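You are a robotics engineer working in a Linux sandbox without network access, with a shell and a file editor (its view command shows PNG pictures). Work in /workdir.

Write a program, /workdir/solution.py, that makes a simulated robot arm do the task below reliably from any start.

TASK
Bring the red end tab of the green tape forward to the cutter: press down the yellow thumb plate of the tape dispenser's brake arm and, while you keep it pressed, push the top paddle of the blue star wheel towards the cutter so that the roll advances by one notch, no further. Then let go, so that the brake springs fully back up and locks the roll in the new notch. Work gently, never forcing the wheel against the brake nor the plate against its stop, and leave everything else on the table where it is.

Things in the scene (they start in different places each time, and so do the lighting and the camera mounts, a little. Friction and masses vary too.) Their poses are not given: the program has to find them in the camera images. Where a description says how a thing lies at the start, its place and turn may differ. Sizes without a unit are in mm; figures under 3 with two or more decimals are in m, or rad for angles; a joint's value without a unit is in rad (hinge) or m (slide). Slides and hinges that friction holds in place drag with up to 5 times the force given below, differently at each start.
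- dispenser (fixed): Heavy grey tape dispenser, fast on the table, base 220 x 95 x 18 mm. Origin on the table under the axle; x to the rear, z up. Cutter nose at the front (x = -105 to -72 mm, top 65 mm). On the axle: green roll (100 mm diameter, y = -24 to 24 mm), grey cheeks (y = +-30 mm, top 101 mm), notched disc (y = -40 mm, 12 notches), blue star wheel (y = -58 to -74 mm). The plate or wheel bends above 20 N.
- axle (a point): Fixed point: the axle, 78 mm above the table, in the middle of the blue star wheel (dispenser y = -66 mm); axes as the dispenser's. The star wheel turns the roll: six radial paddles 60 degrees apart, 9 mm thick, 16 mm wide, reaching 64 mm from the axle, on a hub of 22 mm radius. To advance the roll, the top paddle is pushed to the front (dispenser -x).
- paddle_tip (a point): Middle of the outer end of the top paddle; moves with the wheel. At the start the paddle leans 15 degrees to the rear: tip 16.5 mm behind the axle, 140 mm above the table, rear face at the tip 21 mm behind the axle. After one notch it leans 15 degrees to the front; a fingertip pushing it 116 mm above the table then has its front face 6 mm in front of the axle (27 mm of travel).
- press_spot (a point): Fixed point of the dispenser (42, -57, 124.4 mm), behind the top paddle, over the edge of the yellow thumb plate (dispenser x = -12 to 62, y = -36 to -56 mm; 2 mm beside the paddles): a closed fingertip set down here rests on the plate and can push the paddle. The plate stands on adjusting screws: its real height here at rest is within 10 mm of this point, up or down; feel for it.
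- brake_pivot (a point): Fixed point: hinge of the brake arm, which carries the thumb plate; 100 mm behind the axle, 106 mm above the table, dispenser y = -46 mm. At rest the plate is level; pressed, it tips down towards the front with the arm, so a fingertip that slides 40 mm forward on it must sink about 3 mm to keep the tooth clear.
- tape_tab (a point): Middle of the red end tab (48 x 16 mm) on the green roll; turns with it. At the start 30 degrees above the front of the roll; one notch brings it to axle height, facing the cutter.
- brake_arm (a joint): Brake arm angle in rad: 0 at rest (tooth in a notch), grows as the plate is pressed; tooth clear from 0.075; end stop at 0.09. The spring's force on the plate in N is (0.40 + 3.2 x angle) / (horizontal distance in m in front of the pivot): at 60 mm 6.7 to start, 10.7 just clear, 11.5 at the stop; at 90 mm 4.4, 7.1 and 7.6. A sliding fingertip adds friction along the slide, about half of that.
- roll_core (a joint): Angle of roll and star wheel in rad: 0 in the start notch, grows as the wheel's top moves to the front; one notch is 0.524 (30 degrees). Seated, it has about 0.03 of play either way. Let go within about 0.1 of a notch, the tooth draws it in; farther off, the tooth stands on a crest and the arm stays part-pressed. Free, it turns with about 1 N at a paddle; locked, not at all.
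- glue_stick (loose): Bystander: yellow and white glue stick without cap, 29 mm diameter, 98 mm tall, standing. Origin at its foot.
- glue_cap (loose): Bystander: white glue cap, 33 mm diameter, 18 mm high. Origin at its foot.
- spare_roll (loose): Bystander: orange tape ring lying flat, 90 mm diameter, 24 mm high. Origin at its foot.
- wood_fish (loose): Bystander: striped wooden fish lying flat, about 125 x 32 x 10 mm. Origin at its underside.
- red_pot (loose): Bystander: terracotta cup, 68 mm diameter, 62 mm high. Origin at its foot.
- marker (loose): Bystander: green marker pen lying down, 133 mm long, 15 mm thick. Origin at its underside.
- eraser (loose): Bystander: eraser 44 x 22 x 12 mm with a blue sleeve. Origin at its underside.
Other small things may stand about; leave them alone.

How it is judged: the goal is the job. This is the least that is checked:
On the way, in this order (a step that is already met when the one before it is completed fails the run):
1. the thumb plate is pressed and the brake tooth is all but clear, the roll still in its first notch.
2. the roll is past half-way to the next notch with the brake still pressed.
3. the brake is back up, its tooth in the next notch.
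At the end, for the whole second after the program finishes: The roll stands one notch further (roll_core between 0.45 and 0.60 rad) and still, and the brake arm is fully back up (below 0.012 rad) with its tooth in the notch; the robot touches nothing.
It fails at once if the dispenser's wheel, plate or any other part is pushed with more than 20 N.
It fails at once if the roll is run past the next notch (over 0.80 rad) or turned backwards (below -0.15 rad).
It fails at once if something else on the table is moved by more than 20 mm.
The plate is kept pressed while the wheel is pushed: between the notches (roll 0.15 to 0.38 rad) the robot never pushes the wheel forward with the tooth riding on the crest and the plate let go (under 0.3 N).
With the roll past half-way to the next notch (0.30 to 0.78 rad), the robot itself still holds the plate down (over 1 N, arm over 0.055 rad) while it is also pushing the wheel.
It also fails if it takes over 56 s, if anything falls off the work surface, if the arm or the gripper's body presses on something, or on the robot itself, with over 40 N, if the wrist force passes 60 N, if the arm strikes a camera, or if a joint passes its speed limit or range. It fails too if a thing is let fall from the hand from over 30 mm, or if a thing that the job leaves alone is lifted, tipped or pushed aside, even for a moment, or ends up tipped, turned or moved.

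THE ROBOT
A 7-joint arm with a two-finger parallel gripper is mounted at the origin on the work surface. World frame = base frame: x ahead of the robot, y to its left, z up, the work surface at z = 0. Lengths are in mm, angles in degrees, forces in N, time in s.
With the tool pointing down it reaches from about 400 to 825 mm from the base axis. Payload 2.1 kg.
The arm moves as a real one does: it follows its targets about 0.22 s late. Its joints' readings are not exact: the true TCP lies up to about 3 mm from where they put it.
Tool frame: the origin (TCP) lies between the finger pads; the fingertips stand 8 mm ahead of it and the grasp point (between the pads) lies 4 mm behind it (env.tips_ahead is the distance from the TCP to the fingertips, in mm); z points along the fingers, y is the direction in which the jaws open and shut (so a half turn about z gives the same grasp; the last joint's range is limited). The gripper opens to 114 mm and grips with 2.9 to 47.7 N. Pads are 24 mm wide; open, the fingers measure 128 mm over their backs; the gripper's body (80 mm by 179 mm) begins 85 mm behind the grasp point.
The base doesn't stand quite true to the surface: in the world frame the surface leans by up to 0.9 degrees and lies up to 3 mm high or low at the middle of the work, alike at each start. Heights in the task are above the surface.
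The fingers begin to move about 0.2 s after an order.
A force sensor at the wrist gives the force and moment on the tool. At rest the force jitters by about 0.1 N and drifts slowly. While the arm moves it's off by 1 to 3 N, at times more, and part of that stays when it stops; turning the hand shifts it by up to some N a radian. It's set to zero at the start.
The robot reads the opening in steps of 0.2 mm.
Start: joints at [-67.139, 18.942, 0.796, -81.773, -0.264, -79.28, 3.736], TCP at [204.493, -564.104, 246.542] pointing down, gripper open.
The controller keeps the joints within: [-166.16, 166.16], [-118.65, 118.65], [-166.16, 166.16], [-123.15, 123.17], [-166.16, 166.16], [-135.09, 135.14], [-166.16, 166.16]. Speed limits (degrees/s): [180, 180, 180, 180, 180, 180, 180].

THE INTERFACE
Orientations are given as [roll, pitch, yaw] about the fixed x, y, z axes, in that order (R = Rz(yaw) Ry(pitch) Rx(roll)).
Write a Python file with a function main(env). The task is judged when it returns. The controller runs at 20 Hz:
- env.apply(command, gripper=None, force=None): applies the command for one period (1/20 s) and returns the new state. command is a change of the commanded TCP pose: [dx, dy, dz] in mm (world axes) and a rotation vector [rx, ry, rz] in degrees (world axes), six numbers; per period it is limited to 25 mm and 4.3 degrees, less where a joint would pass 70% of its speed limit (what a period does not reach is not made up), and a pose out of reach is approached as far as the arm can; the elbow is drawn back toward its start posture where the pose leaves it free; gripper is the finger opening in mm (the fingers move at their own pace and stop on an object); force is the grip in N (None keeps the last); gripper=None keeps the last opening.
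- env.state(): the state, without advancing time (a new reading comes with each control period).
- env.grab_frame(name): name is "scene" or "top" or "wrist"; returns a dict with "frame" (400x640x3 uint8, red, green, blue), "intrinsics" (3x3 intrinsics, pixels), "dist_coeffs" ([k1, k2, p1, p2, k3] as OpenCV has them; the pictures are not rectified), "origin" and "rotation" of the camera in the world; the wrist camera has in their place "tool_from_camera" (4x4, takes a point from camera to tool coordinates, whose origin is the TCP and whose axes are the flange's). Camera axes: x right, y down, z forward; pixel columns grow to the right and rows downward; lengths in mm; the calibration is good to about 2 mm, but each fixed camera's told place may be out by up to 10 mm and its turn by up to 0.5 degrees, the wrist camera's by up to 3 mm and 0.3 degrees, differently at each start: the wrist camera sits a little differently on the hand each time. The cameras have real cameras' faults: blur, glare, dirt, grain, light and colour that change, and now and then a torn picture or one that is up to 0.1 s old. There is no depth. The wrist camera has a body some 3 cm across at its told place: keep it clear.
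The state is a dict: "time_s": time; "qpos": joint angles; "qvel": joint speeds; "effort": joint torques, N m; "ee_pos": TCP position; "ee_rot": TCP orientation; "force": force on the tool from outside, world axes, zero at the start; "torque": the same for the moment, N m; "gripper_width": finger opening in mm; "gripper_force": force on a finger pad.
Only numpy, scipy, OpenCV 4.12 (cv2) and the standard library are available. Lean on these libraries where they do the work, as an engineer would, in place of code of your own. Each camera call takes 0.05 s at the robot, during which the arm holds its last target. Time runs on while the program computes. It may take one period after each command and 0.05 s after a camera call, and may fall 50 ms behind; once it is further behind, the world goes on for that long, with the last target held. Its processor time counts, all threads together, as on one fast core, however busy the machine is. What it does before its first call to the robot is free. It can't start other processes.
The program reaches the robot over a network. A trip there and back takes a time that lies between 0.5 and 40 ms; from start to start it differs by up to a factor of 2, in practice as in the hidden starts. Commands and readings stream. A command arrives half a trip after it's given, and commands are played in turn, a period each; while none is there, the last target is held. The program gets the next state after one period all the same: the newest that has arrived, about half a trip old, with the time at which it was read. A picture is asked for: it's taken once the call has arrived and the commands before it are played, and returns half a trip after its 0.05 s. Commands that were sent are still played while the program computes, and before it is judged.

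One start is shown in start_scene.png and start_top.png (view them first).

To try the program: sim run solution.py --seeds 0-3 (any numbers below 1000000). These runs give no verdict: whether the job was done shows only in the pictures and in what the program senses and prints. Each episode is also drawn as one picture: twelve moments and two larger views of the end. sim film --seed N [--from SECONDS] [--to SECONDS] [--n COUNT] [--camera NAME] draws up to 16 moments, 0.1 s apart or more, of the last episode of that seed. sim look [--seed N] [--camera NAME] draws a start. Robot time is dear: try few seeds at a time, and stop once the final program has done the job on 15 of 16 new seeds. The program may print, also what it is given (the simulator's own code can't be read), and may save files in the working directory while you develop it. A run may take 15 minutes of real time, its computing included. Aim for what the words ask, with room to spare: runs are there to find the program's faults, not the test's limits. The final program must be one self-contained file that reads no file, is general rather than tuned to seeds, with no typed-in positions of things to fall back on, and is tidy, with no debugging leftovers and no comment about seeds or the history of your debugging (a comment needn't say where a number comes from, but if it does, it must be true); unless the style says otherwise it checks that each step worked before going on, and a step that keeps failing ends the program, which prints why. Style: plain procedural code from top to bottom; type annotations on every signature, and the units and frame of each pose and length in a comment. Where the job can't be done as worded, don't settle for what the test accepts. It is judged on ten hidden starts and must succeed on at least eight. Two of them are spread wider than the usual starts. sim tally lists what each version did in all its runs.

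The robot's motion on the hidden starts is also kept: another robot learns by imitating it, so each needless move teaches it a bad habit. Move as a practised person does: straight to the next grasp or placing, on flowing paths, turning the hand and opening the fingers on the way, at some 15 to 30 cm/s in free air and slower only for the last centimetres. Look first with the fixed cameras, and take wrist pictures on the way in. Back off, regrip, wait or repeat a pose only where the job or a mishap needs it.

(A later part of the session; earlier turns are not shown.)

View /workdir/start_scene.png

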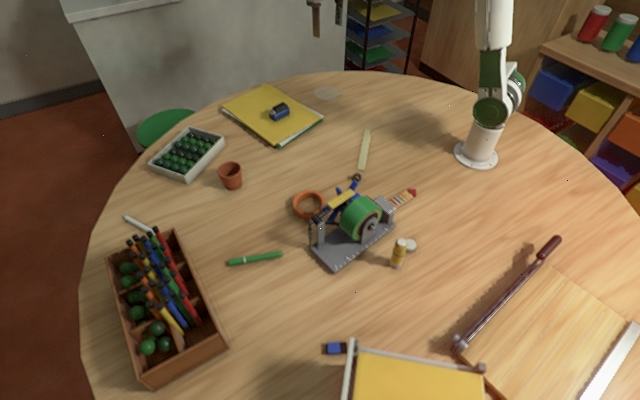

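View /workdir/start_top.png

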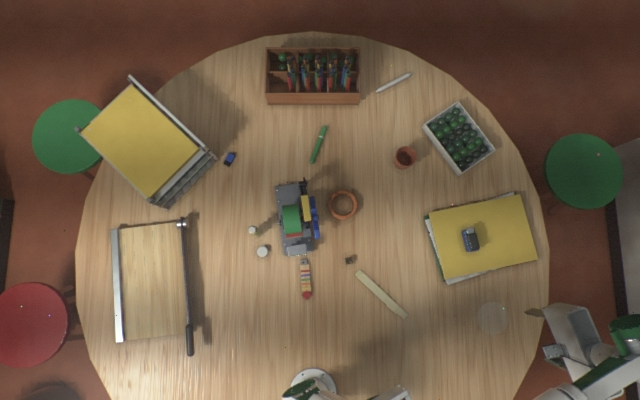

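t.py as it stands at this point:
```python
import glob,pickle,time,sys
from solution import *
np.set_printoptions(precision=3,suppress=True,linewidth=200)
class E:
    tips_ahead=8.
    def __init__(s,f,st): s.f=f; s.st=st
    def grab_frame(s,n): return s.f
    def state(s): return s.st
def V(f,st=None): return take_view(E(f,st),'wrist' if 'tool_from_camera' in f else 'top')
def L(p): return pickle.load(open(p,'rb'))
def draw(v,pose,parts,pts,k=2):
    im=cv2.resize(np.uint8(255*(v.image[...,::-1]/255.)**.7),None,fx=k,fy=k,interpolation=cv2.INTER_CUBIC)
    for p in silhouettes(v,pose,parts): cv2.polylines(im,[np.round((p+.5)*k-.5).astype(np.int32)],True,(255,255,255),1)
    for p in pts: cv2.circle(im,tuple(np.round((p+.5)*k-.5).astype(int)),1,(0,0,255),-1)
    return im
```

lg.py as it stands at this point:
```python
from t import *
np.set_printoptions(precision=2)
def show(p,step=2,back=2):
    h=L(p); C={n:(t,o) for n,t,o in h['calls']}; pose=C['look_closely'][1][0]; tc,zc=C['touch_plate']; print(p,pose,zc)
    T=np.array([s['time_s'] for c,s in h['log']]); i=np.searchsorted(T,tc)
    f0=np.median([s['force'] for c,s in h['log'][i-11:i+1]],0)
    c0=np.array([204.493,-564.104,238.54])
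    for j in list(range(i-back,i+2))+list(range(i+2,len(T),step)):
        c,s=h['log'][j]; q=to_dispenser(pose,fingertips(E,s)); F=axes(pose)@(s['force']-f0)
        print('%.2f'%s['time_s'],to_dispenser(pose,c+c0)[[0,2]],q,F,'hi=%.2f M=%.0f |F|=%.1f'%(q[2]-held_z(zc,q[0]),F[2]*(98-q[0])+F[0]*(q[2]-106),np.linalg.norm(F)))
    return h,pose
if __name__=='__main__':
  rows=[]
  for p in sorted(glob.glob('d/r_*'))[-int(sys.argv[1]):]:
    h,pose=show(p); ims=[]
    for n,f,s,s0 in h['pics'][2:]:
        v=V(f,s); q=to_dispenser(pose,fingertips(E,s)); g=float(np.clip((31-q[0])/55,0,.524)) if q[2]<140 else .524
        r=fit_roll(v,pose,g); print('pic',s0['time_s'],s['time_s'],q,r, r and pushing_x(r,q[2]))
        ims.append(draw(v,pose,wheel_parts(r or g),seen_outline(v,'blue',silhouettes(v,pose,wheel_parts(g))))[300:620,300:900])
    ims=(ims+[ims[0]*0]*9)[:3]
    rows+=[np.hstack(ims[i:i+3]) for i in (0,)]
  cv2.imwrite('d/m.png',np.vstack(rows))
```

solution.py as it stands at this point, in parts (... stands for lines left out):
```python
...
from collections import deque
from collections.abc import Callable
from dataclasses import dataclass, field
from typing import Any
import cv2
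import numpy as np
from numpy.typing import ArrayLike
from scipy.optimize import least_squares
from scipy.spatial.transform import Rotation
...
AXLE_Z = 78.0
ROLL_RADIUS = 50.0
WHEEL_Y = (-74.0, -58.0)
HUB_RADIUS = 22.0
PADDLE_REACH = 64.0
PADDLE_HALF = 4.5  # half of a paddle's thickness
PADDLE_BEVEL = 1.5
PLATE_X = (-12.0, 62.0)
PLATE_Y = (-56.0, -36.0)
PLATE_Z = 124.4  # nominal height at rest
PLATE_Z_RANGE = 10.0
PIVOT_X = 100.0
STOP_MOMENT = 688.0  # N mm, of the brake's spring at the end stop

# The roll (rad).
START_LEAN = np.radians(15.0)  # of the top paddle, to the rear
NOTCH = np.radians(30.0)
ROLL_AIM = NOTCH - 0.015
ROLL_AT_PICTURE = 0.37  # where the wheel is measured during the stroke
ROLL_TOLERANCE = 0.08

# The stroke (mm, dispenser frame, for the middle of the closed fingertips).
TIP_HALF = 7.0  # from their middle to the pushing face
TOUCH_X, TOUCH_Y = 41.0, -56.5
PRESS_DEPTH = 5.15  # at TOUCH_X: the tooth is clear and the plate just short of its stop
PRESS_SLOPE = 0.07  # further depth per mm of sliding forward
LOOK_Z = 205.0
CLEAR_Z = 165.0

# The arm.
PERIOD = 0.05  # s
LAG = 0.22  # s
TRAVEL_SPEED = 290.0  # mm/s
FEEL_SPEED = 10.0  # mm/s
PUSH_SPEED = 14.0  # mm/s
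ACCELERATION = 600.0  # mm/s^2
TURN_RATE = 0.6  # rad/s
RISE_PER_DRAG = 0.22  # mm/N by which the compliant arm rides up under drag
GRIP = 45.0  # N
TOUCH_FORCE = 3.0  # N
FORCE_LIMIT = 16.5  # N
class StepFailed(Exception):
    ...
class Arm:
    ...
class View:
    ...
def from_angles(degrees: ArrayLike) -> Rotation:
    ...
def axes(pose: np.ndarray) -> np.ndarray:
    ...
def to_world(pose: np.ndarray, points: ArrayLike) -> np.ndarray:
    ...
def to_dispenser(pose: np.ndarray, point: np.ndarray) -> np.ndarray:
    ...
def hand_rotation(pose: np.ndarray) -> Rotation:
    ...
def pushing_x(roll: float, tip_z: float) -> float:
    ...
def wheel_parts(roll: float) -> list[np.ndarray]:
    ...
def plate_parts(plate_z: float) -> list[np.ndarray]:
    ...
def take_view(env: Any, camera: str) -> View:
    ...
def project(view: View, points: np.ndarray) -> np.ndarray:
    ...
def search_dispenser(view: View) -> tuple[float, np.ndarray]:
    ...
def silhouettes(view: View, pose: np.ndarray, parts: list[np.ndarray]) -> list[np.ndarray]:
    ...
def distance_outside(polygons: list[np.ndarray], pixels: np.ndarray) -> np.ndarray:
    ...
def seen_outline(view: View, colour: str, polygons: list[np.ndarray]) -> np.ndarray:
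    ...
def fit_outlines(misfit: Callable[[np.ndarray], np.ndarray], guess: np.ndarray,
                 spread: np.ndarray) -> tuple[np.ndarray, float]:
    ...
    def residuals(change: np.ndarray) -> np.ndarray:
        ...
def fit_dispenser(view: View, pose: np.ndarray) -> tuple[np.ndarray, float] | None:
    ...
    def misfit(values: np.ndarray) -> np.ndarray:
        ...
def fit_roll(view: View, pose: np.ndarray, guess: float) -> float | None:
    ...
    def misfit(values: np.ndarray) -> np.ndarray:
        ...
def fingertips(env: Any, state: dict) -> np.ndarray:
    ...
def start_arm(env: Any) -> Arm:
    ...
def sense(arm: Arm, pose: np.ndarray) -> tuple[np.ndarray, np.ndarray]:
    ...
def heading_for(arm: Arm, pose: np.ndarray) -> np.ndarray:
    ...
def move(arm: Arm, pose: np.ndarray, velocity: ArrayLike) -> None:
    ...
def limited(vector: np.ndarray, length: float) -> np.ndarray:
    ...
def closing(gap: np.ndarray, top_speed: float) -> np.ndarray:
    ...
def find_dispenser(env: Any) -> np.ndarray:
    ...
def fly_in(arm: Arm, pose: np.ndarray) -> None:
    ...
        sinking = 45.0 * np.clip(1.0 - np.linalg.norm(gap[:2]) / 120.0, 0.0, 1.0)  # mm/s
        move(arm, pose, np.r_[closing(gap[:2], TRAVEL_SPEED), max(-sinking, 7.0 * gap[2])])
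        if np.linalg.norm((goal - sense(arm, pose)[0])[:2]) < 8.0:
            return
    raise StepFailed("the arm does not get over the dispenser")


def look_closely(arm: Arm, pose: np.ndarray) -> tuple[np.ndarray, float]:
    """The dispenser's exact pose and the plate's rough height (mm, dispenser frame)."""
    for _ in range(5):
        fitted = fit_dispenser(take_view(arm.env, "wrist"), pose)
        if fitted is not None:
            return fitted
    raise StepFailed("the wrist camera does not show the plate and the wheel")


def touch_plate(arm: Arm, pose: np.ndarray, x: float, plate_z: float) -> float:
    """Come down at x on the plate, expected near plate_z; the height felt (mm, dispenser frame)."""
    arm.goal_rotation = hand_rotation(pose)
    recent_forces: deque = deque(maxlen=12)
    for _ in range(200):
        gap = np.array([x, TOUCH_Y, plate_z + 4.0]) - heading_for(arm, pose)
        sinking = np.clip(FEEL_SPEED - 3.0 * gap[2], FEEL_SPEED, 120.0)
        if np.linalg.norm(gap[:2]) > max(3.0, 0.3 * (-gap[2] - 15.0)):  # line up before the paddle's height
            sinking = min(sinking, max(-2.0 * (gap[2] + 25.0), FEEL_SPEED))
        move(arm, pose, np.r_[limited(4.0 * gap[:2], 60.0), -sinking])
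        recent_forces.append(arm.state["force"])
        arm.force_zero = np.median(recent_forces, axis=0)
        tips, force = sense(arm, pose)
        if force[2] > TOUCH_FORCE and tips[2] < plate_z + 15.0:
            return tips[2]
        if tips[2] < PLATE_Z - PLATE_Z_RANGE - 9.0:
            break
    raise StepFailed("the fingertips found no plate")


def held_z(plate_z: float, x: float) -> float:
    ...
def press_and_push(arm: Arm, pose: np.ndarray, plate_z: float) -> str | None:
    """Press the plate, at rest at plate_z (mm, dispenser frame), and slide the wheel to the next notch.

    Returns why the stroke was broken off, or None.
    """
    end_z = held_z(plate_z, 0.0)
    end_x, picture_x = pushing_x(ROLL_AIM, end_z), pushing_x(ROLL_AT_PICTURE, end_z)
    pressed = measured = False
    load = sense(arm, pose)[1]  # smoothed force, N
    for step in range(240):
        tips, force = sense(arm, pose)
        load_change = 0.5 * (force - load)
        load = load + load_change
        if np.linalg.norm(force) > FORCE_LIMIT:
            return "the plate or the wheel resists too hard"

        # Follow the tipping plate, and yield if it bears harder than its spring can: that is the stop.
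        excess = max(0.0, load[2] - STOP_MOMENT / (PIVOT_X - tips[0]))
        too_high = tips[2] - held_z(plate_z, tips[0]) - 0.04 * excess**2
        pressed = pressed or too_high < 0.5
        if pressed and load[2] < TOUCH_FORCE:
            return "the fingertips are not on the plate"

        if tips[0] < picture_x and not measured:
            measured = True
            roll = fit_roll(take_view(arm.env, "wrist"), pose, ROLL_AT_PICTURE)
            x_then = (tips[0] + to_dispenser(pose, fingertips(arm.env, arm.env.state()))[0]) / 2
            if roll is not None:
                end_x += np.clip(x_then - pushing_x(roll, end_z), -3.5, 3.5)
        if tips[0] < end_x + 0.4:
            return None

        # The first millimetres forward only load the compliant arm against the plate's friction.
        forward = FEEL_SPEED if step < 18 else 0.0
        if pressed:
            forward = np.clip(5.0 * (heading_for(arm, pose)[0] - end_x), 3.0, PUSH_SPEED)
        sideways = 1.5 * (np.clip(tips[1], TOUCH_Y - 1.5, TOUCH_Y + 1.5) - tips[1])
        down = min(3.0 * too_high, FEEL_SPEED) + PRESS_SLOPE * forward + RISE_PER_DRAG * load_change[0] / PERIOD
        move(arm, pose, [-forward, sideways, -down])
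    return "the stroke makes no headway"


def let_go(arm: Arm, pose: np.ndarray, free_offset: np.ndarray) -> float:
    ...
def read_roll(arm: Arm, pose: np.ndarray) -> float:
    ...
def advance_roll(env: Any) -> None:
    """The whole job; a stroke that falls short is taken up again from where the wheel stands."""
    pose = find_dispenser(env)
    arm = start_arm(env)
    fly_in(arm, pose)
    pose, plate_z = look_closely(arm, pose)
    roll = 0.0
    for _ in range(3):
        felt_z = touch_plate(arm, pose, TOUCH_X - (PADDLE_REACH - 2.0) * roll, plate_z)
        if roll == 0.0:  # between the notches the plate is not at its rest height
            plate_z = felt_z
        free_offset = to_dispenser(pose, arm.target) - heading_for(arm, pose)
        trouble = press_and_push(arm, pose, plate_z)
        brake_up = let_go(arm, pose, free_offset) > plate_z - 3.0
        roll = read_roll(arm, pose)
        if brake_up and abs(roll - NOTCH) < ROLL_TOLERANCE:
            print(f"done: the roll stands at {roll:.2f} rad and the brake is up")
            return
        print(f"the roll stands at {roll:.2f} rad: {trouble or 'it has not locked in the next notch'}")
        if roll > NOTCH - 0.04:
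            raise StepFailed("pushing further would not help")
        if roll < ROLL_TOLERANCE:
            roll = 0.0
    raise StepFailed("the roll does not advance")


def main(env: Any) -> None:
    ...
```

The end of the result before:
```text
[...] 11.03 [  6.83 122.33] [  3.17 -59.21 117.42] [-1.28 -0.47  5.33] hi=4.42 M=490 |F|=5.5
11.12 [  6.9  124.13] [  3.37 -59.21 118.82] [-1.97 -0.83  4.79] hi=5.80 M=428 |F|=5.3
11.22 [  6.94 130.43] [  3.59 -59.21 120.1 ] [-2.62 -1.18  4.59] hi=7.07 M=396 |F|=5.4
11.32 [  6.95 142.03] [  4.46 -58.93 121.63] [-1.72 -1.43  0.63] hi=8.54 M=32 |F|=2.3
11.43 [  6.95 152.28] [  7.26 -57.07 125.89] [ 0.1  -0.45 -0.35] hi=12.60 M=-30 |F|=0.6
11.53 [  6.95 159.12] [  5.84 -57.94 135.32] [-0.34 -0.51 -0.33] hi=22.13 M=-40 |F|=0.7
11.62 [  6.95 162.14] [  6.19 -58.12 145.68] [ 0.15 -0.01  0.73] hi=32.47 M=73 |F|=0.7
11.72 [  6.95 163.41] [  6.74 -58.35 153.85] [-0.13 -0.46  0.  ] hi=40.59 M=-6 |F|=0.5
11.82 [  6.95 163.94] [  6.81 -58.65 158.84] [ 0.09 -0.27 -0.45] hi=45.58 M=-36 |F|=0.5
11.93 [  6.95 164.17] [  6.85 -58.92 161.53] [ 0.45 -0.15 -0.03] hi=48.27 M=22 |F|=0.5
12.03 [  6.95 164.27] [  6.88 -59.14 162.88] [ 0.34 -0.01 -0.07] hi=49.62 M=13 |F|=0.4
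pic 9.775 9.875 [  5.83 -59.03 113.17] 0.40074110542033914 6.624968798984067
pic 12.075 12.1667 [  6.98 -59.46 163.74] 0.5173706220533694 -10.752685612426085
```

```bash
cd /workdir; python3 - <<'E'
s=open('solution.py').read()
s=s.replace("PIVOT_X = 100.0\n","PIVOT_X, PIVOT_Z = 100.0, 106.0\n").replace("PRESS_DEPTH = 5.15","PRESS_DEPTH = 5.05")
s=s.replace("    load = sense(arm, pose)[1]  # smoothed force, N\n","    load = sense(arm, pose)[1]  # smoothed force, N\n    pending = -arm.backlog[2]  # downward correction commanded but not yet moved, mm\n")
s=s.replace("        excess = max(0.0, load[2] - STOP_MOMENT / (PIVOT_X - tips[0]))\n","""        spring_force = (STOP_MOMENT - load[0] * (tips[2] - PIVOT_Z)) / (PIVOT_X - tips[0])
        excess = max(0.0, load[2] - spring_force)
""").replace("0.04 * excess**2","0.03 * excess**2")
s=s.replace("FEEL_SPEED if step < 18 else 0.0","FEEL_SPEED if step < 24 else 0.0")
s=s.replace("""        down = min(3.0 * too_high, FEEL_SPEED) + PRESS_SLOPE * forward + RISE_PER_DRAG * load_change[0] / PERIOD
""","""        correction = min(4.5 * (too_high - pending), FEEL_SPEED)
        pending = (pending + correction * PERIOD) * LAG / (LAG + PERIOD)
        down = correction + PRESS_SLOPE * forward + RISE_PER_DRAG * load_change[0] / PERIOD
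""")
open('solution.py','w').write(s)
E
cat > v.py <<'E'
from t import *
np.set_printoptions(precision=1)
h=L(sorted(glob.glob('d/r_*'))[-int(sys.argv[1])]); C={n:(t,o) for n,t,o in h['calls']}; pose=C['look_closely'][1][0]
l=[s for c,s in h['log'] if s['time_s']<C['touch_plate'][0]]
for a,b in zip(l[::2],l[2::2]): print('%.2f'%b['time_s'],to_dispenser(pose,fingertips(E,b)),'%.0f'%(np.linalg.norm(b['ee_pos']-a['ee_pos'])/(b['time_s']-a['time_s'])),b['ee_rot'],b['force'])
E
python3 v.py 1; cat solution.py wrap.py > dev.py; sim run dev.py --seeds 8-9; python3 lg.py 2
```

View /workdir/pics/film_11_7.png

```text
0.31 [-346.2 -769.9  233.4] 3 [-180.     0.5  -70.1] [ 0.5  0.3 -0. ]
0.41 [-346.  -769.4  234.1] 9 [179.9   0.4 -71.5] [ 0.7 -0.1  0. ]
0.51 [-343.3 -764.7  234.6] 55 [179.9   0.2 -74.1] [ 0.1 -0.2  0. ]
0.61 [-338.  -755.   234.7] 110 [179.9   0.1 -77. ] [-0.3 -0.3 -0.8]
0.71 [-329.8 -740.4  234.9] 168 [179.8   0.  -80. ] [-0.1 -0.2  0.1]
0.81 [-318.7 -720.7  235.2] 226 [179.8  -0.  -82.1] [ 0.3 -0.4 -0.4]
0.91 [-306.9 -698.1  235.6] 255 [179.8  -0.1 -83.7] [ 0.2  0.1 -0.8]
1.01 [-293.3 -673.7  235.9] 279 [179.8  -0.1 -84.6] [ 0.1 -1.4 -0.1]
1.11 [-279.5 -648.6  236. ] 287 [179.8  -0.2 -85.3] [ 0.7  0.3 -0.5]
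1.21 [-265.7 -623.2  236.2] 289 [179.8  -0.2 -85.7] [ 1.6 -0.4 -0.5]
1.31 [-251.9 -597.7  236.2] 290 [179.8  -0.2 -86. ] [-0.  -0.1  0.5]
1.41 [-238.3 -572.1  236.3] 290 [179.8  -0.2 -86.2] [ 0.8 -0.2 -1.2]
1.51 [-224.8 -546.5  236.3] 290 [179.7  -0.1 -86.3] [1.  0.6 0.4]
1.61 [-211.5 -520.9  236.4] 288 [179.6  -0.1 -86.4] [ 0.3 -0.5 -0. ]
1.71 [-198.1 -495.5  236.5] 288 [179.6  -0.2 -86.4] [ 0.6 -0.2 -0. ]
1.81 [-184.5 -470.2  236.5] 288 [179.6  -0.2 -86.4] [ 1.  -1.5  0.4]
1.91 [-171.1 -444.7  236.5] 287 [179.5  -0.2 -86.5] [ 1.5  0.2 -1.1]
2.01 [-157.5 -419.6  236.5] 286 [179.5  -0.2 -86.5] [ 1.7 -0.5 -0.4]
2.11 [-143.7 -394.5  236.5] 286 [179.5  -0.3 -86.5] [ 1.  -0.6 -0.2]
2.21 [-130.1 -369.   236.3] 289 [179.6  -0.4 -86.5] [ 0.   0.2 -0.5]
2.31 [-118.3 -343.   235.6] 286 [179.4  -0.3 -86.5] [ 0.4  0.7 -0.6]
2.41 [-105.  -317.9  235.6] 284 [179.3  -0.3 -86.5] [ 0.8  1.5 -0.3]
2.51 [ -91.2 -292.8  235.6] 286 [179.3  -0.4 -86.5] [ 1.  -0.  -0.4]
2.61 [ -77.4 -267.7  235.7] 287 [179.3  -0.4 -86.5] [ 0.7 -0.1  0.6]
2.71 [ -63.6 -242.5  235.7] 287 [179.3  -0.5 -86.5] [ 1.3 -0.6  0.2]
2.81 [ -49.8 -217.3  235.7] 287 [179.3  -0.5 -86.5] [ 0.4 -0.3 -0.9]
2.91 [ -36.2 -192.5  235.7] 283 [179.3  -0.6 -86.5] [-0.2  0.  -0.8]
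3.01 [ -22.6 -168.7  235.6] 273 [179.4  -0.6 -86.5] [ 0.5 -0.8 -0.2]
3.11 [  -9.6 -146.4  235.1] 258 [179.7  -0.5 -86.4] [ 1.5 -1.  -0.2]
3.21 [   0.5 -126.5  233.8] 224 [179.7  -0.5 -86.3] [ 1.2 -0.7 -0.2]
3.31 [   9.5 -109.2  231.8] 196 [179.7  -0.5 -86.3] [ 0.7 -0.3 -0.2]
3.41 [ 17.4 -94.4 229.5] 170 [179.7  -0.5 -86.2] [0.  0.1 0.5]
3.51 [ 24.4 -82.1 227.1] 143 [179.8  -0.5 -86.1] [0.6 0.1 0.1]
3.61 [ 29.8 -72.8 223.9] 112 [179.8  -0.5 -86.1] [ 0.3  0.3 -0.5]
3.71 [ 33.5 -66.6 220.2] 81 [179.9  -0.5 -86.1] [ 1.1 -0.1 -0.1]
3.81 [ 35.7 -63.3 216.3] 56 [179.9  -0.5 -86.1] [0.5 0.  0. ]
4.08 [ 37.7 -61.5 210.6] 23 [179.9  -0.6 -86.3] [ 0.6  0.1 -0.2]
4.17 [ 38.  -60.3 209.6] 16 [179.9  -0.5 -86.4] [ 0.4 -0.3  0.2]
4.28 [ 38.8 -60.  206.7] 30 [180.   -0.5 -87. ] [ 0.9 -0.3  0.1]
4.38 [ 40.  -59.2 198.2] 87 [-179.9   -0.4  -87.7] [1.2 0.  0.3]
4.47 [ 39.4 -59.2 186.8] 114 [180.   -0.5 -88.3] [ 1.1  0.2 -0.5]
4.58 [ 39.  -59.  174.9] 120 [179.9  -0.5 -88.7] [0.4 0.5 0.3]
4.67 [ 39.  -58.6 162.9] 120 [179.9  -0.5 -88.9] [ 0.2 -0.2 -0.1]
4.78 [ 39.2 -58.1 151.7] 112 [179.9  -0.5 -89.1] [ 0.3  0.4 -0.2]
4.88 [ 39.5 -57.5 142.7] 91 [179.9  -0.5 -89.2] [ 0.1 -0.2 -0.5]
4.97 [ 39.8 -56.5 136.2] 66 [179.9  -0.5 -89.3] [0.8 0.1 0.1]
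5.08 [ 40.  -54.5 131.8] 48 [179.9  -0.4 -89.2] [0.6 0.4 0.2]
5.17 [ 40.4 -54.7 129.1] 28 [180.   -0.4 -89.2] [ 0.7 -0.5 -0.3]
5.28 [ 40.7 -56.3 127.4] 23 [180.   -0.4 -89.4] [ 0.5 -0.3 -0.2]
5.38 [ 41.  -57.4 126.1] 17 [180.   -0.5 -89.4] [ 0.4 -0.3 -0.2]
5.47 [ 41.1 -58.  124.9] 13 [180.   -0.5 -89.5] [ 0.6  0.3 -0.2]
5.58 [ 41.1 -58.1 123.8] 11 [180.   -0.5 -89.5] [ 0.3  0.3 -0.3]
5.67 [ 41.  -57.8 122.8] 11 [180.   -0.5 -89.5] [ 0.6 -0.1 -0.3]
5.78 [ 41.  -57.4 121.8] 11 [180.   -0.5 -89.5] [0.5 0.3 0.2]
5.88 [ 40.9 -57.2 120.9] 9 [180.   -0.5 -89.4] [0.3 0.1 2.4]
seed 8: ran (12.62 s, 0.1 s of it while the program computed)
  peaks (forces smoothed over 0.04 s; joint_speed as a share of its limit): {'wrist_N': 12.39, 'joint_speed': 0.25}
  printed:
    done: the roll stands at 0.52 rad and the brake is up
    search_dispenser 0.2 [  0.719 488.171  59.258   0.      0.07 ] | fit_dispenser 3.4 [489.804  65.655  -0.063   0.081 129.463] | touch_plate 5.2 [129.855] | fit_roll 9.0 [0.397] | press_and_push 9.6 None | let_go 11.2 [129.937] | fit_roll 11.3 [0.516]
    d/r_1799216376010615493.pkl
seed 9: ran (12.32 s, 0.11 s of it while the program computed)
  peaks (forces smoothed over 0.04 s; joint_speed as a share of its limit): {'wrist_N': 12.57, 'joint_speed': 0.19}
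  printed:
    done: the roll stands at 0.52 rad and the brake is up
    search_dispenser 0.2 [  0.6   514.408 -27.144   0.      0.209] | fit_dispenser 3.2 [503.691 -32.381  -1.506   0.277 129.579] | touch_plate 5.1 [130.162] | fit_roll 8.9 [0.413] | press_and_push 9.3 None | let_go 10.9 [130.401] | fit_roll 11.0 [0.517]
    d/r_1799216377787071028.pkl
seed 8 drawn, picture: /workdir/pics/film_13_8.png
seed 9 drawn, picture: /workdir/pics/film_13_9.png
2 run
d/r_1799216376010615493.pkl [489.8   65.65  -0.06   0.08] 129.8550658281323
5.08 [ 40.87 128.03] [ 40.84 -56.64 130.54] [-0.28 -0.04 -0.16] hi=5.75 M=-16 |F|=0.3
5.12 [ 40.89 127.53] [ 40.84 -56.62 130.03] [-0.16 -0.07  0.15] hi=5.24 M=5 |F|=0.2
5.17 [ 40.9  127.03] [ 40.84 -56.63 129.86] [-0.42 -0.18  3.6 ] hi=5.06 M=196 |F|=3.6
5.22 [ 40.4  126.49] [ 40.86 -56.65 129.76] [-0.49  0.2   6.1 ] hi=4.96 M=337 |F|=6.1
5.28 [ 39.9  125.96] [ 40.78 -56.65 129.51] [-1.13  0.29  6.34] hi=4.72 M=336 |F|=6.4
5.38 [ 38.9  125.07] [ 40.63 -56.66 128.98] [-2.04 -0.17  7.14] hi=4.20 M=363 |F|=7.4
5.47 [ 37.9  124.31] [ 40.52 -56.68 128.61] [-2.01 -0.02  7.85] hi=3.84 M=406 |F|=8.1
5.58 [ 36.9  123.53] [ 40.31 -56.67 128.04] [-1.7   0.17  8.36] hi=3.28 M=445 |F|=8.5
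5.67 [ 35.9  122.82] [ 40.05 -56.69 127.41] [-1.42  0.06  8.73] hi=2.67 M=476 |F|=8.9
5.78 [ 34.9  122.29] [ 39.79 -56.69 126.76] [-0.62  0.18  9.48] hi=2.04 M=539 |F|=9.5
5.88 [ 33.9  121.84] [ 39.53 -56.68 126.11] [-0.31  0.16  9.9 ] hi=1.41 M=572 |F|=9.9
5.97 [ 32.9  121.59] [ 39.28 -56.66 125.44] [ 0.14  0.04 10.47] hi=0.75 M=618 |F|=10.5
6.08 [ 31.7  121.56] [ 39.06 -56.66 124.76] [-0.23 -0.09 11.04] hi=0.09 M=646 |F|=11.0
6.17 [ 30.3  121.69] [ 38.92 -56.66 124.32] [-0.04 -0.04 11.95] hi=-0.34 M=705 |F|=11.9
6.28 [ 28.9  121.76] [ 38.88 -56.64 124.33] [ 0.68 -0.15 11.12] hi=-0.33 M=670 |F|=11.1
6.38 [ 27.5  121.54] [ 38.85 -56.61 124.51] [ 2.29  0.13 10.44] hi=-0.14 M=660 |F|=10.7
6.47 [ 26.1  121.11] [ 38.88 -56.59 124.78] [ 4.11 -0.24  9.86] hi=0.12 M=660 |F|=10.7
6.58 [ 24.7  120.55] [ 38.85 -56.58 124.91] [ 5.69 -0.13  8.89] hi=0.26 M=633 |F|=10.6
6.67 [ 23.3 120. ] [ 38.77 -56.59 124.89] [7.   0.01 8.52] hi=0.24 M=637 |F|=11.0
6.78 [ 21.9  119.63] [ 37.58 -56.64 124.58] [ 7.   -0.09  8.91] hi=0.01 M=669 |F|=11.3
6.88 [ 20.5  119.56] [ 36.44 -56.69 124.2 ] [ 7.17 -0.29  9.33] hi=-0.29 M=705 |F|=11.8
6.97 [ 19.1  119.57] [ 35.11 -56.78 124.07] [ 6.22  0.07 10.03] hi=-0.32 M=743 |F|=11.8
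7.08 [ 17.7 119.6] [ 34.11 -56.85 124.06] [7.94 0.45 8.74] hi=-0.26 M=702 |F|=11.8
7.17 [ 16.3  119.42] [ 32.65 -56.92 123.96] [7.45 0.25 9.09] hi=-0.26 M=728 |F|=11.8
7.28 [ 14.9  119.46] [ 31.03 -57.03 123.78] [ 7.41 -0.02  9.54] hi=-0.32 M=771 |F|=12.1
7.38 [ 13.5 119.5] [ 29.46 -57.1  123.67] [5.65 0.01 9.87] hi=-0.33 M=776 |F|=11.4
7.47 [ 12.1  119.49] [ 28.51 -57.16 123.77] [6.97 0.2  9.98] hi=-0.16 M=818 |F|=12.2
7.58 [ 10.7  119.38] [ 27.06 -57.22 123.89] [7.15 0.4  9.42] hi=0.06 M=796 |F|=11.8
7.67 [  9.3  119.27] [ 25.39 -57.29 123.72] [6.89 0.46 9.3 ] hi=0.01 M=798 |F|=11.6
7.78 [  7.9  119.27] [ 23.76 -57.36 123.49] [6.86 0.51 8.98] hi=-0.11 M=786 |F|=11.3
7.88 [  6.5  119.23] [ 22.17 -57.42 123.3 ] [6.71 0.19 8.98] hi=-0.19 M=797 |F|=11.2
7.97 [  5.1  119.24] [ 20.64 -57.47 123.17] [ 6.63 -0.01  9.  ] hi=-0.21 M=810 |F|=11.2
8.07 [  3.7  119.23] [ 19.08 -57.52 123.03] [ 6.61 -0.04  8.51] hi=-0.24 M=784 |F|=10.8
8.18 [  2.3  119.28] [ 17.55 -57.55 122.94] [ 6.12 -0.28  8.41] hi=-0.22 M=780 |F|=10.4
8.28 [  0.9  119.25] [ 15.9  -57.6  122.81] [6.2  0.13 8.18] hi=-0.24 M=776 |F|=10.3
8.38 [ -0.5  119.22] [ 14.39 -57.62 122.73] [ 6.39 -0.06  7.94] hi=-0.22 M=771 |F|=10.2
8.47 [ -1.9  119.21] [ 12.77 -57.65 122.61] [6.25 0.15 7.64] hi=-0.21 M=755 |F|=9.9
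8.57 [ -3.3  119.17] [ 11.17 -57.68 122.46] [ 5.54 -0.31  7.78] hi=-0.26 M=766 |F|=9.6
8.68 [ -4.7  119.22] [  9.75 -57.69 122.39] [ 6.24 -0.03  7.53] hi=-0.23 M=766 |F|=9.8
8.78 [ -6.1  119.16] [  8.2  -57.7  122.29] [5.67 0.13 7.61] hi=-0.22 M=776 |F|=9.5
8.88 [ -7.5  119.11] [  6.92 -57.71 122.31] [6.19 0.26 7.5 ] hi=-0.11 M=784 |F|=9.7
9.07 [ -8.85 118.98] [  4.06 -57.73 122.2 ] [ 5.93 -0.13  7.69] hi=-0.02 M=818 |F|=9.7
9.17 [ -9.15 119.  ] [  3.03 -57.74 122.1 ] [ 5.81 -0.22  7.7 ] hi=-0.05 M=825 |F|=9.6
9.27 [ -9.45 119.05] [  2.21 -57.75 122.02] [5.43 0.06 7.54] hi=-0.07 M=809 |F|=9.3
9.37 [ -9.75 119.09] [  1.6  -57.76 121.96] [ 5.58 -0.23  7.44] hi=-0.09 M=806 |F|=9.3
9.47 [-10.05 119.12] [  1.13 -57.76 121.91] [5.39 0.05 7.01] hi=-0.11 M=765 |F|=8.8
9.57 [-10.35 119.17] [  0.72 -57.76 121.86] [5.49 0.18 7.15] hi=-0.12 M=783 |F|=9.0
9.67 [ -6.85 120.61] [  0.34 -57.76 121.82] [ 5.48 -0.2   6.74] hi=-0.14 M=745 |F|=8.7
9.77 [ -2.36 122.41] [  0.24 -57.77 121.83] [ 5.72 -0.15  6.56] hi=-0.12 M=732 |F|=8.7
9.87 [  1.57 124.21] [  0.29 -57.73 122.38] [ 4.04 -0.31  5.75] hi=0.42 M=628 |F|=7.0
9.97 [  3.38 126.01] [  0.54 -57.78 123.04] [ 1.25 -0.63  6.01] hi=1.07 M=607 |F|=6.2
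10.07 [  4.15 127.81] [  0.72 -57.83 123.76] [-0.31 -0.12  6.04] hi=1.77 M=582 |F|=6.1
10.17 [  4.47 129.61] [  1.03 -57.84 125.16] [-1.07 -0.19  5.75] hi=3.16 M=537 |F|=5.8
10.27 [  4.61 131.41] [  1.38 -57.91 126.44] [-1.35  0.1   5.44] hi=4.41 M=498 |F|=5.6
10.37 [  4.67 133.21] [  1.7  -57.92 127.85] [-1.34 -0.26  4.82] hi=5.80 M=435 |F|=5.0
10.47 [  4.7  139.51] [  2.01 -57.95 129.16] [-1.75  0.09  4.18] hi=7.09 M=360 |F|=4.5
10.57 [  4.71 150.07] [  2.62 -57.91 130.68] [-1.12  0.   -0.06] hi=8.57 M=-33 |F|=1.1
10.67 [  4.71 158.04] [  5.11 -57.57 135.31] [ 0.26  0.64 -0.13] hi=13.02 M=-5 |F|=0.7
10.77 [  4.71 161.84] [  4.84 -57.58 144.07] [ 0.09 -0.43 -0.74] hi=21.80 M=-66 |F|=0.9
10.87 [  4.71 163.44] [  4.   -57.6  152.36] [ 0.02 -0.21 -0.56] hi=30.14 M=-52 |F|=0.6
10.97 [  4.71 164.12] [  3.95 -57.61 157.98] [-0.53 -0.05 -0.06] hi=35.77 M=-33 |F|=0.5
11.07 [  4.71 164.41] [  4.21 -57.66 161.21] [-0.05 -0.24 -0.55] hi=38.98 M=-54 |F|=0.6
11.17 [  4.71 164.53] [  4.33 -57.69 162.88] [ 0.15  0.08 -0.29] hi=40.64 M=-19 |F|=0.3
pic 8.925 9.0167 [  4.8  -57.74 122.24] 0.3960454652502977 5.5657855818790605
pic 11.2167 11.3083 [  4.45 -57.75 163.93] 0.514344141672025 -10.52779430877905
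d/r_1799216377787071028.pkl [503.69 -32.38  -1.51   0.28] 130.1616327494242
5.01 [ 40.97 128.09] [ 40.94 -56.59 130.41] [-0.08  0.01  0.01] hi=5.30 M=-1 |F|=0.1
5.06 [ 40.98 127.59] [ 40.94 -56.61 130.25] [-0.36  0.22  2.93] hi=5.14 M=158 |F|=3.0
5.11 [ 40.99 127.09] [ 40.96 -56.62 130.16] [-0.61  0.57  5.22] hi=5.05 M=283 |F|=5.3
5.16 [ 40.49 126.55] [ 40.95 -56.62 130.02] [-1.2   0.54  5.98] hi=4.91 M=313 |F|=6.1
5.21 [ 39.99 126.08] [ 40.85 -56.63 129.72] [-1.41  0.86  6.58] hi=4.62 M=342 |F|=6.8
5.31 [ 38.99 125.18] [ 40.74 -56.66 129.29] [-1.88  1.17  6.98] hi=4.20 M=356 |F|=7.3
5.41 [ 37.99 124.32] [ 40.52 -56.66 128.69] [-1.48  1.01  8.06] hi=3.61 M=430 |F|=8.3
5.51 [ 36.99 123.56] [ 40.28 -56.68 128.04] [-1.43  1.31  8.56] hi=2.98 M=463 |F|=8.8
5.61 [ 35.99 122.99] [ 40.01 -56.68 127.35] [-1.04  1.28  9.  ] hi=2.31 M=500 |F|=9.1
5.71 [ 34.99 122.58] [ 39.74 -56.67 126.66] [-0.36  0.82  9.45] hi=1.64 M=543 |F|=9.5
5.81 [ 33.99 122.2 ] [ 39.5  -56.66 126.02] [0.2  1.12 9.85] hi=1.02 M=580 |F|=9.9
5.91 [ 32.99 122.02] [ 39.28 -56.66 125.39] [ 0.23  1.27 10.12] hi=0.40 M=599 |F|=10.2
6.01 [ 31.59 122.04] [ 39.08 -56.67 124.73] [ 0.59  1.58 10.73] hi=-0.25 M=643 |F|=10.9
6.11 [ 30.19 122.14] [ 39.05 -56.68 124.59] [ 0.45  1.79 11.95] hi=-0.38 M=713 |F|=12.1
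6.21 [ 28.79 122.21] [ 39.   -56.68 124.6 ] [ 1.3   1.86 11.07] hi=-0.37 M=677 |F|=11.3
6.31 [ 27.39 121.98] [ 38.91 -56.62 124.65] [ 2.81  1.39 10.25] hi=-0.31 M=658 |F|=10.7
6.41 [ 25.99 121.66] [ 38.89 -56.59 124.81] [4.29 1.03 9.32] hi=-0.15 M=632 |F|=10.3
6.51 [ 24.59 121.24] [ 38.84 -56.58 124.89] [6.   0.69 8.9 ] hi=-0.07 M=640 |F|=10.8
6.61 [ 23.19 120.8 ] [ 38.41 -56.6  124.85] [6.52 0.39 8.61] hi=-0.08 M=636 |F|=10.8
6.71 [ 21.79 120.66] [ 37.06 -56.71 124.52] [6.94 0.55 9.18] hi=-0.32 M=688 |F|=11.5
6.81 [ 20.39 120.55] [ 35.68 -56.82 124.37] [ 5.82  0.22 10.21] hi=-0.36 M=743 |F|=11.7
6.91 [ 18.99 120.69] [ 34.34 -56.91 124.3 ] [5.5  0.08 9.84] hi=-0.35 M=727 |F|=11.3
7.01 [ 17.59 120.78] [ 32.95 -57.03 124.25] [5.82 0.33 9.11] hi=-0.30 M=699 |F|=10.8
7.11 [ 16.19 120.65] [ 31.46 -57.13 124.16] [ 7.02 -0.04  8.21] hi=-0.28 M=674 |F|=10.8
7.21 [ 14.79 120.51] [ 30.58 -57.15 124.09] [ 7.4  -0.28  8.18] hi=-0.29 M=685 |F|=11.0
7.31 [ 13.39 120.35] [ 29.53 -57.18 124.27] [ 7.08 -0.06  9.31] hi=-0.04 M=767 |F|=11.7
7.41 [ 11.99 120.19] [ 28.33 -57.2  124.39] [7.19 0.05 9.51] hi=0.16 M=794 |F|=11.9
7.51 [ 10.59 120.1 ] [ 26.33 -57.26 124.04] [ 6.47 -0.01  9.15] hi=-0.05 M=773 |F|=11.2
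7.61 [  9.19 120.15] [ 24.72 -57.29 123.77] [6.59 0.17 9.34] hi=-0.20 M=802 |F|=11.4
7.71 [  7.79 120.2 ] [ 23.11 -57.32 123.58] [6.67 0.27 9.07] hi=-0.27 M=797 |F|=11.3
7.81 [  6.39 120.18] [ 21.48 -57.35 123.45] [ 6.27 -0.03  8.69] hi=-0.30 M=774 |F|=10.7
7.91 [  4.99 120.21] [ 19.86 -57.38 123.33] [6.1  0.07 8.25] hi=-0.30 M=750 |F|=10.3
8.01 [  3.59 120.21] [ 18.25 -57.4  123.22] [ 6.09 -0.03  8.37] hi=-0.30 M=773 |F|=10.4
8.11 [  2.19 120.22] [ 16.62 -57.43 123.1 ] [ 5.65 -0.03  8.12] hi=-0.30 M=758 |F|=9.9
8.21 [  0.79 120.26] [ 15.02 -57.44 122.99] [ 5.75 -0.15  8.13] hi=-0.31 M=772 |F|=10.0
8.31 [ -0.61 120.25] [ 13.44 -57.45 122.9 ] [5.59 0.09 8.22] hi=-0.29 M=789 |F|=9.9
8.41 [ -2.01 120.29] [ 11.87 -57.47 122.81] [5.25 0.15 7.4 ] hi=-0.27 M=725 |F|=9.1
8.51 [ -3.41 120.28] [ 10.3  -57.48 122.71] [ 5.34 -0.03  7.65] hi=-0.25 M=760 |F|=9.3
8.61 [ -4.81 120.2 ] [  9.26 -57.48 122.73] [5.78 0.14 7.11] hi=-0.16 M=728 |F|=9.2
8.71 [ -6.21 120.05] [  7.83 -57.49 122.72] [5.7  0.39 7.45] hi=-0.07 M=767 |F|=9.4
8.81 [ -7.61 119.97] [  6.36 -57.5  122.67] [5.98 0.09 7.71] hi=-0.02 M=806 |F|=9.8
8.99 [ -8.22 119.92] [  3.82 -57.51 122.47] [ 5.79 -0.03  7.44] hi=-0.04 M=796 |F|=9.4
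9.09 [ -8.52 119.96] [  2.99 -57.52 122.39] [5.24 0.01 7.27] hi=-0.07 M=776 |F|=9.0
9.19 [ -8.82 120.03] [  2.37 -57.52 122.32] [5.43 0.08 7.53] hi=-0.09 M=809 |F|=9.3
9.29 [ -9.12 120.03] [  1.9  -57.52 122.26] [5.41 0.06 7.43] hi=-0.11 M=802 |F|=9.2
9.39 [ -8.01 120.58] [  1.51 -57.52 122.21] [ 5.5  -0.06  6.95] hi=-0.13 M=760 |F|=8.9
9.49 [ -3.52 122.38] [  1.28 -57.51 122.19] [5.36 0.19 6.79] hi=-0.14 M=743 |F|=8.7
9.59 [  0.97 124.18] [  1.27 -57.48 122.45] [ 4.68 -0.6   5.23] hi=0.12 M=583 |F|=7.0
9.69 [  3.7  125.98] [  1.46 -57.51 123.41] [ 2.17 -0.54  5.63] hi=1.06 M=581 |F|=6.1
9.79 [  4.85 127.78] [  1.69 -57.55 124.15] [-0.26 -0.15  5.91] hi=1.79 M=565 |F|=5.9
9.89 [  5.34 129.58] [  1.95 -57.54 125.5 ] [ 0.05 -0.63  5.38] hi=3.13 M=518 |F|=5.4
9.99 [  5.55 131.38] [  2.32 -57.67 126.87] [-0.68  0.05  4.78] hi=4.47 M=443 |F|=4.8
10.09 [  5.63 133.18] [  2.65 -57.68 128.28] [-1.51  0.1   4.41] hi=5.85 M=387 |F|=4.7
10.19 [  5.69 139.48] [  3.   -57.7  129.76] [-1.54  0.2   3.74] hi=7.31 M=319 |F|=4.1
10.29 [  5.7  149.99] [  3.92 -57.83 131.26] [ 0.32 -0.11 -0.53] hi=8.74 M=-42 |F|=0.6
10.39 [  5.7  157.84] [  5.51 -57.69 136.21] [ 0.6  -0.17 -0.84] hi=13.59 M=-60 |F|=1.0
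10.49 [  5.7  161.55] [  5.9  -56.78 145.07] [-0.31  0.19 -0.33] hi=22.41 M=-42 |F|=0.5
10.59 [  5.7  163.12] [  5.72 -56.3  153.06] [-0.21 -0.07 -0.1 ] hi=30.42 M=-19 |F|=0.2
10.69 [  5.7  163.78] [  5.44 -56.58 158.26] [-0.39 -0.41 -0.55] hi=35.64 M=-71 |F|=0.8
10.79 [  5.7  164.06] [  5.52 -56.87 161.19] [-0.3  -0.09 -0.2 ] hi=38.56 M=-35 |F|=0.4
10.89 [  5.7  164.18] [  5.49 -57.14 162.69] [ 0.13 -0.03 -0.1 ] hi=40.07 M=-2 |F|=0.2
pic 8.8083 8.8917 [  5.13 -57.5  122.59] 0.41398758514627776 4.713750651207698
pic 10.9417 11.0167 [  5.51 -57.34 163.58] 0.5167935738229127 -10.656381051525038
```

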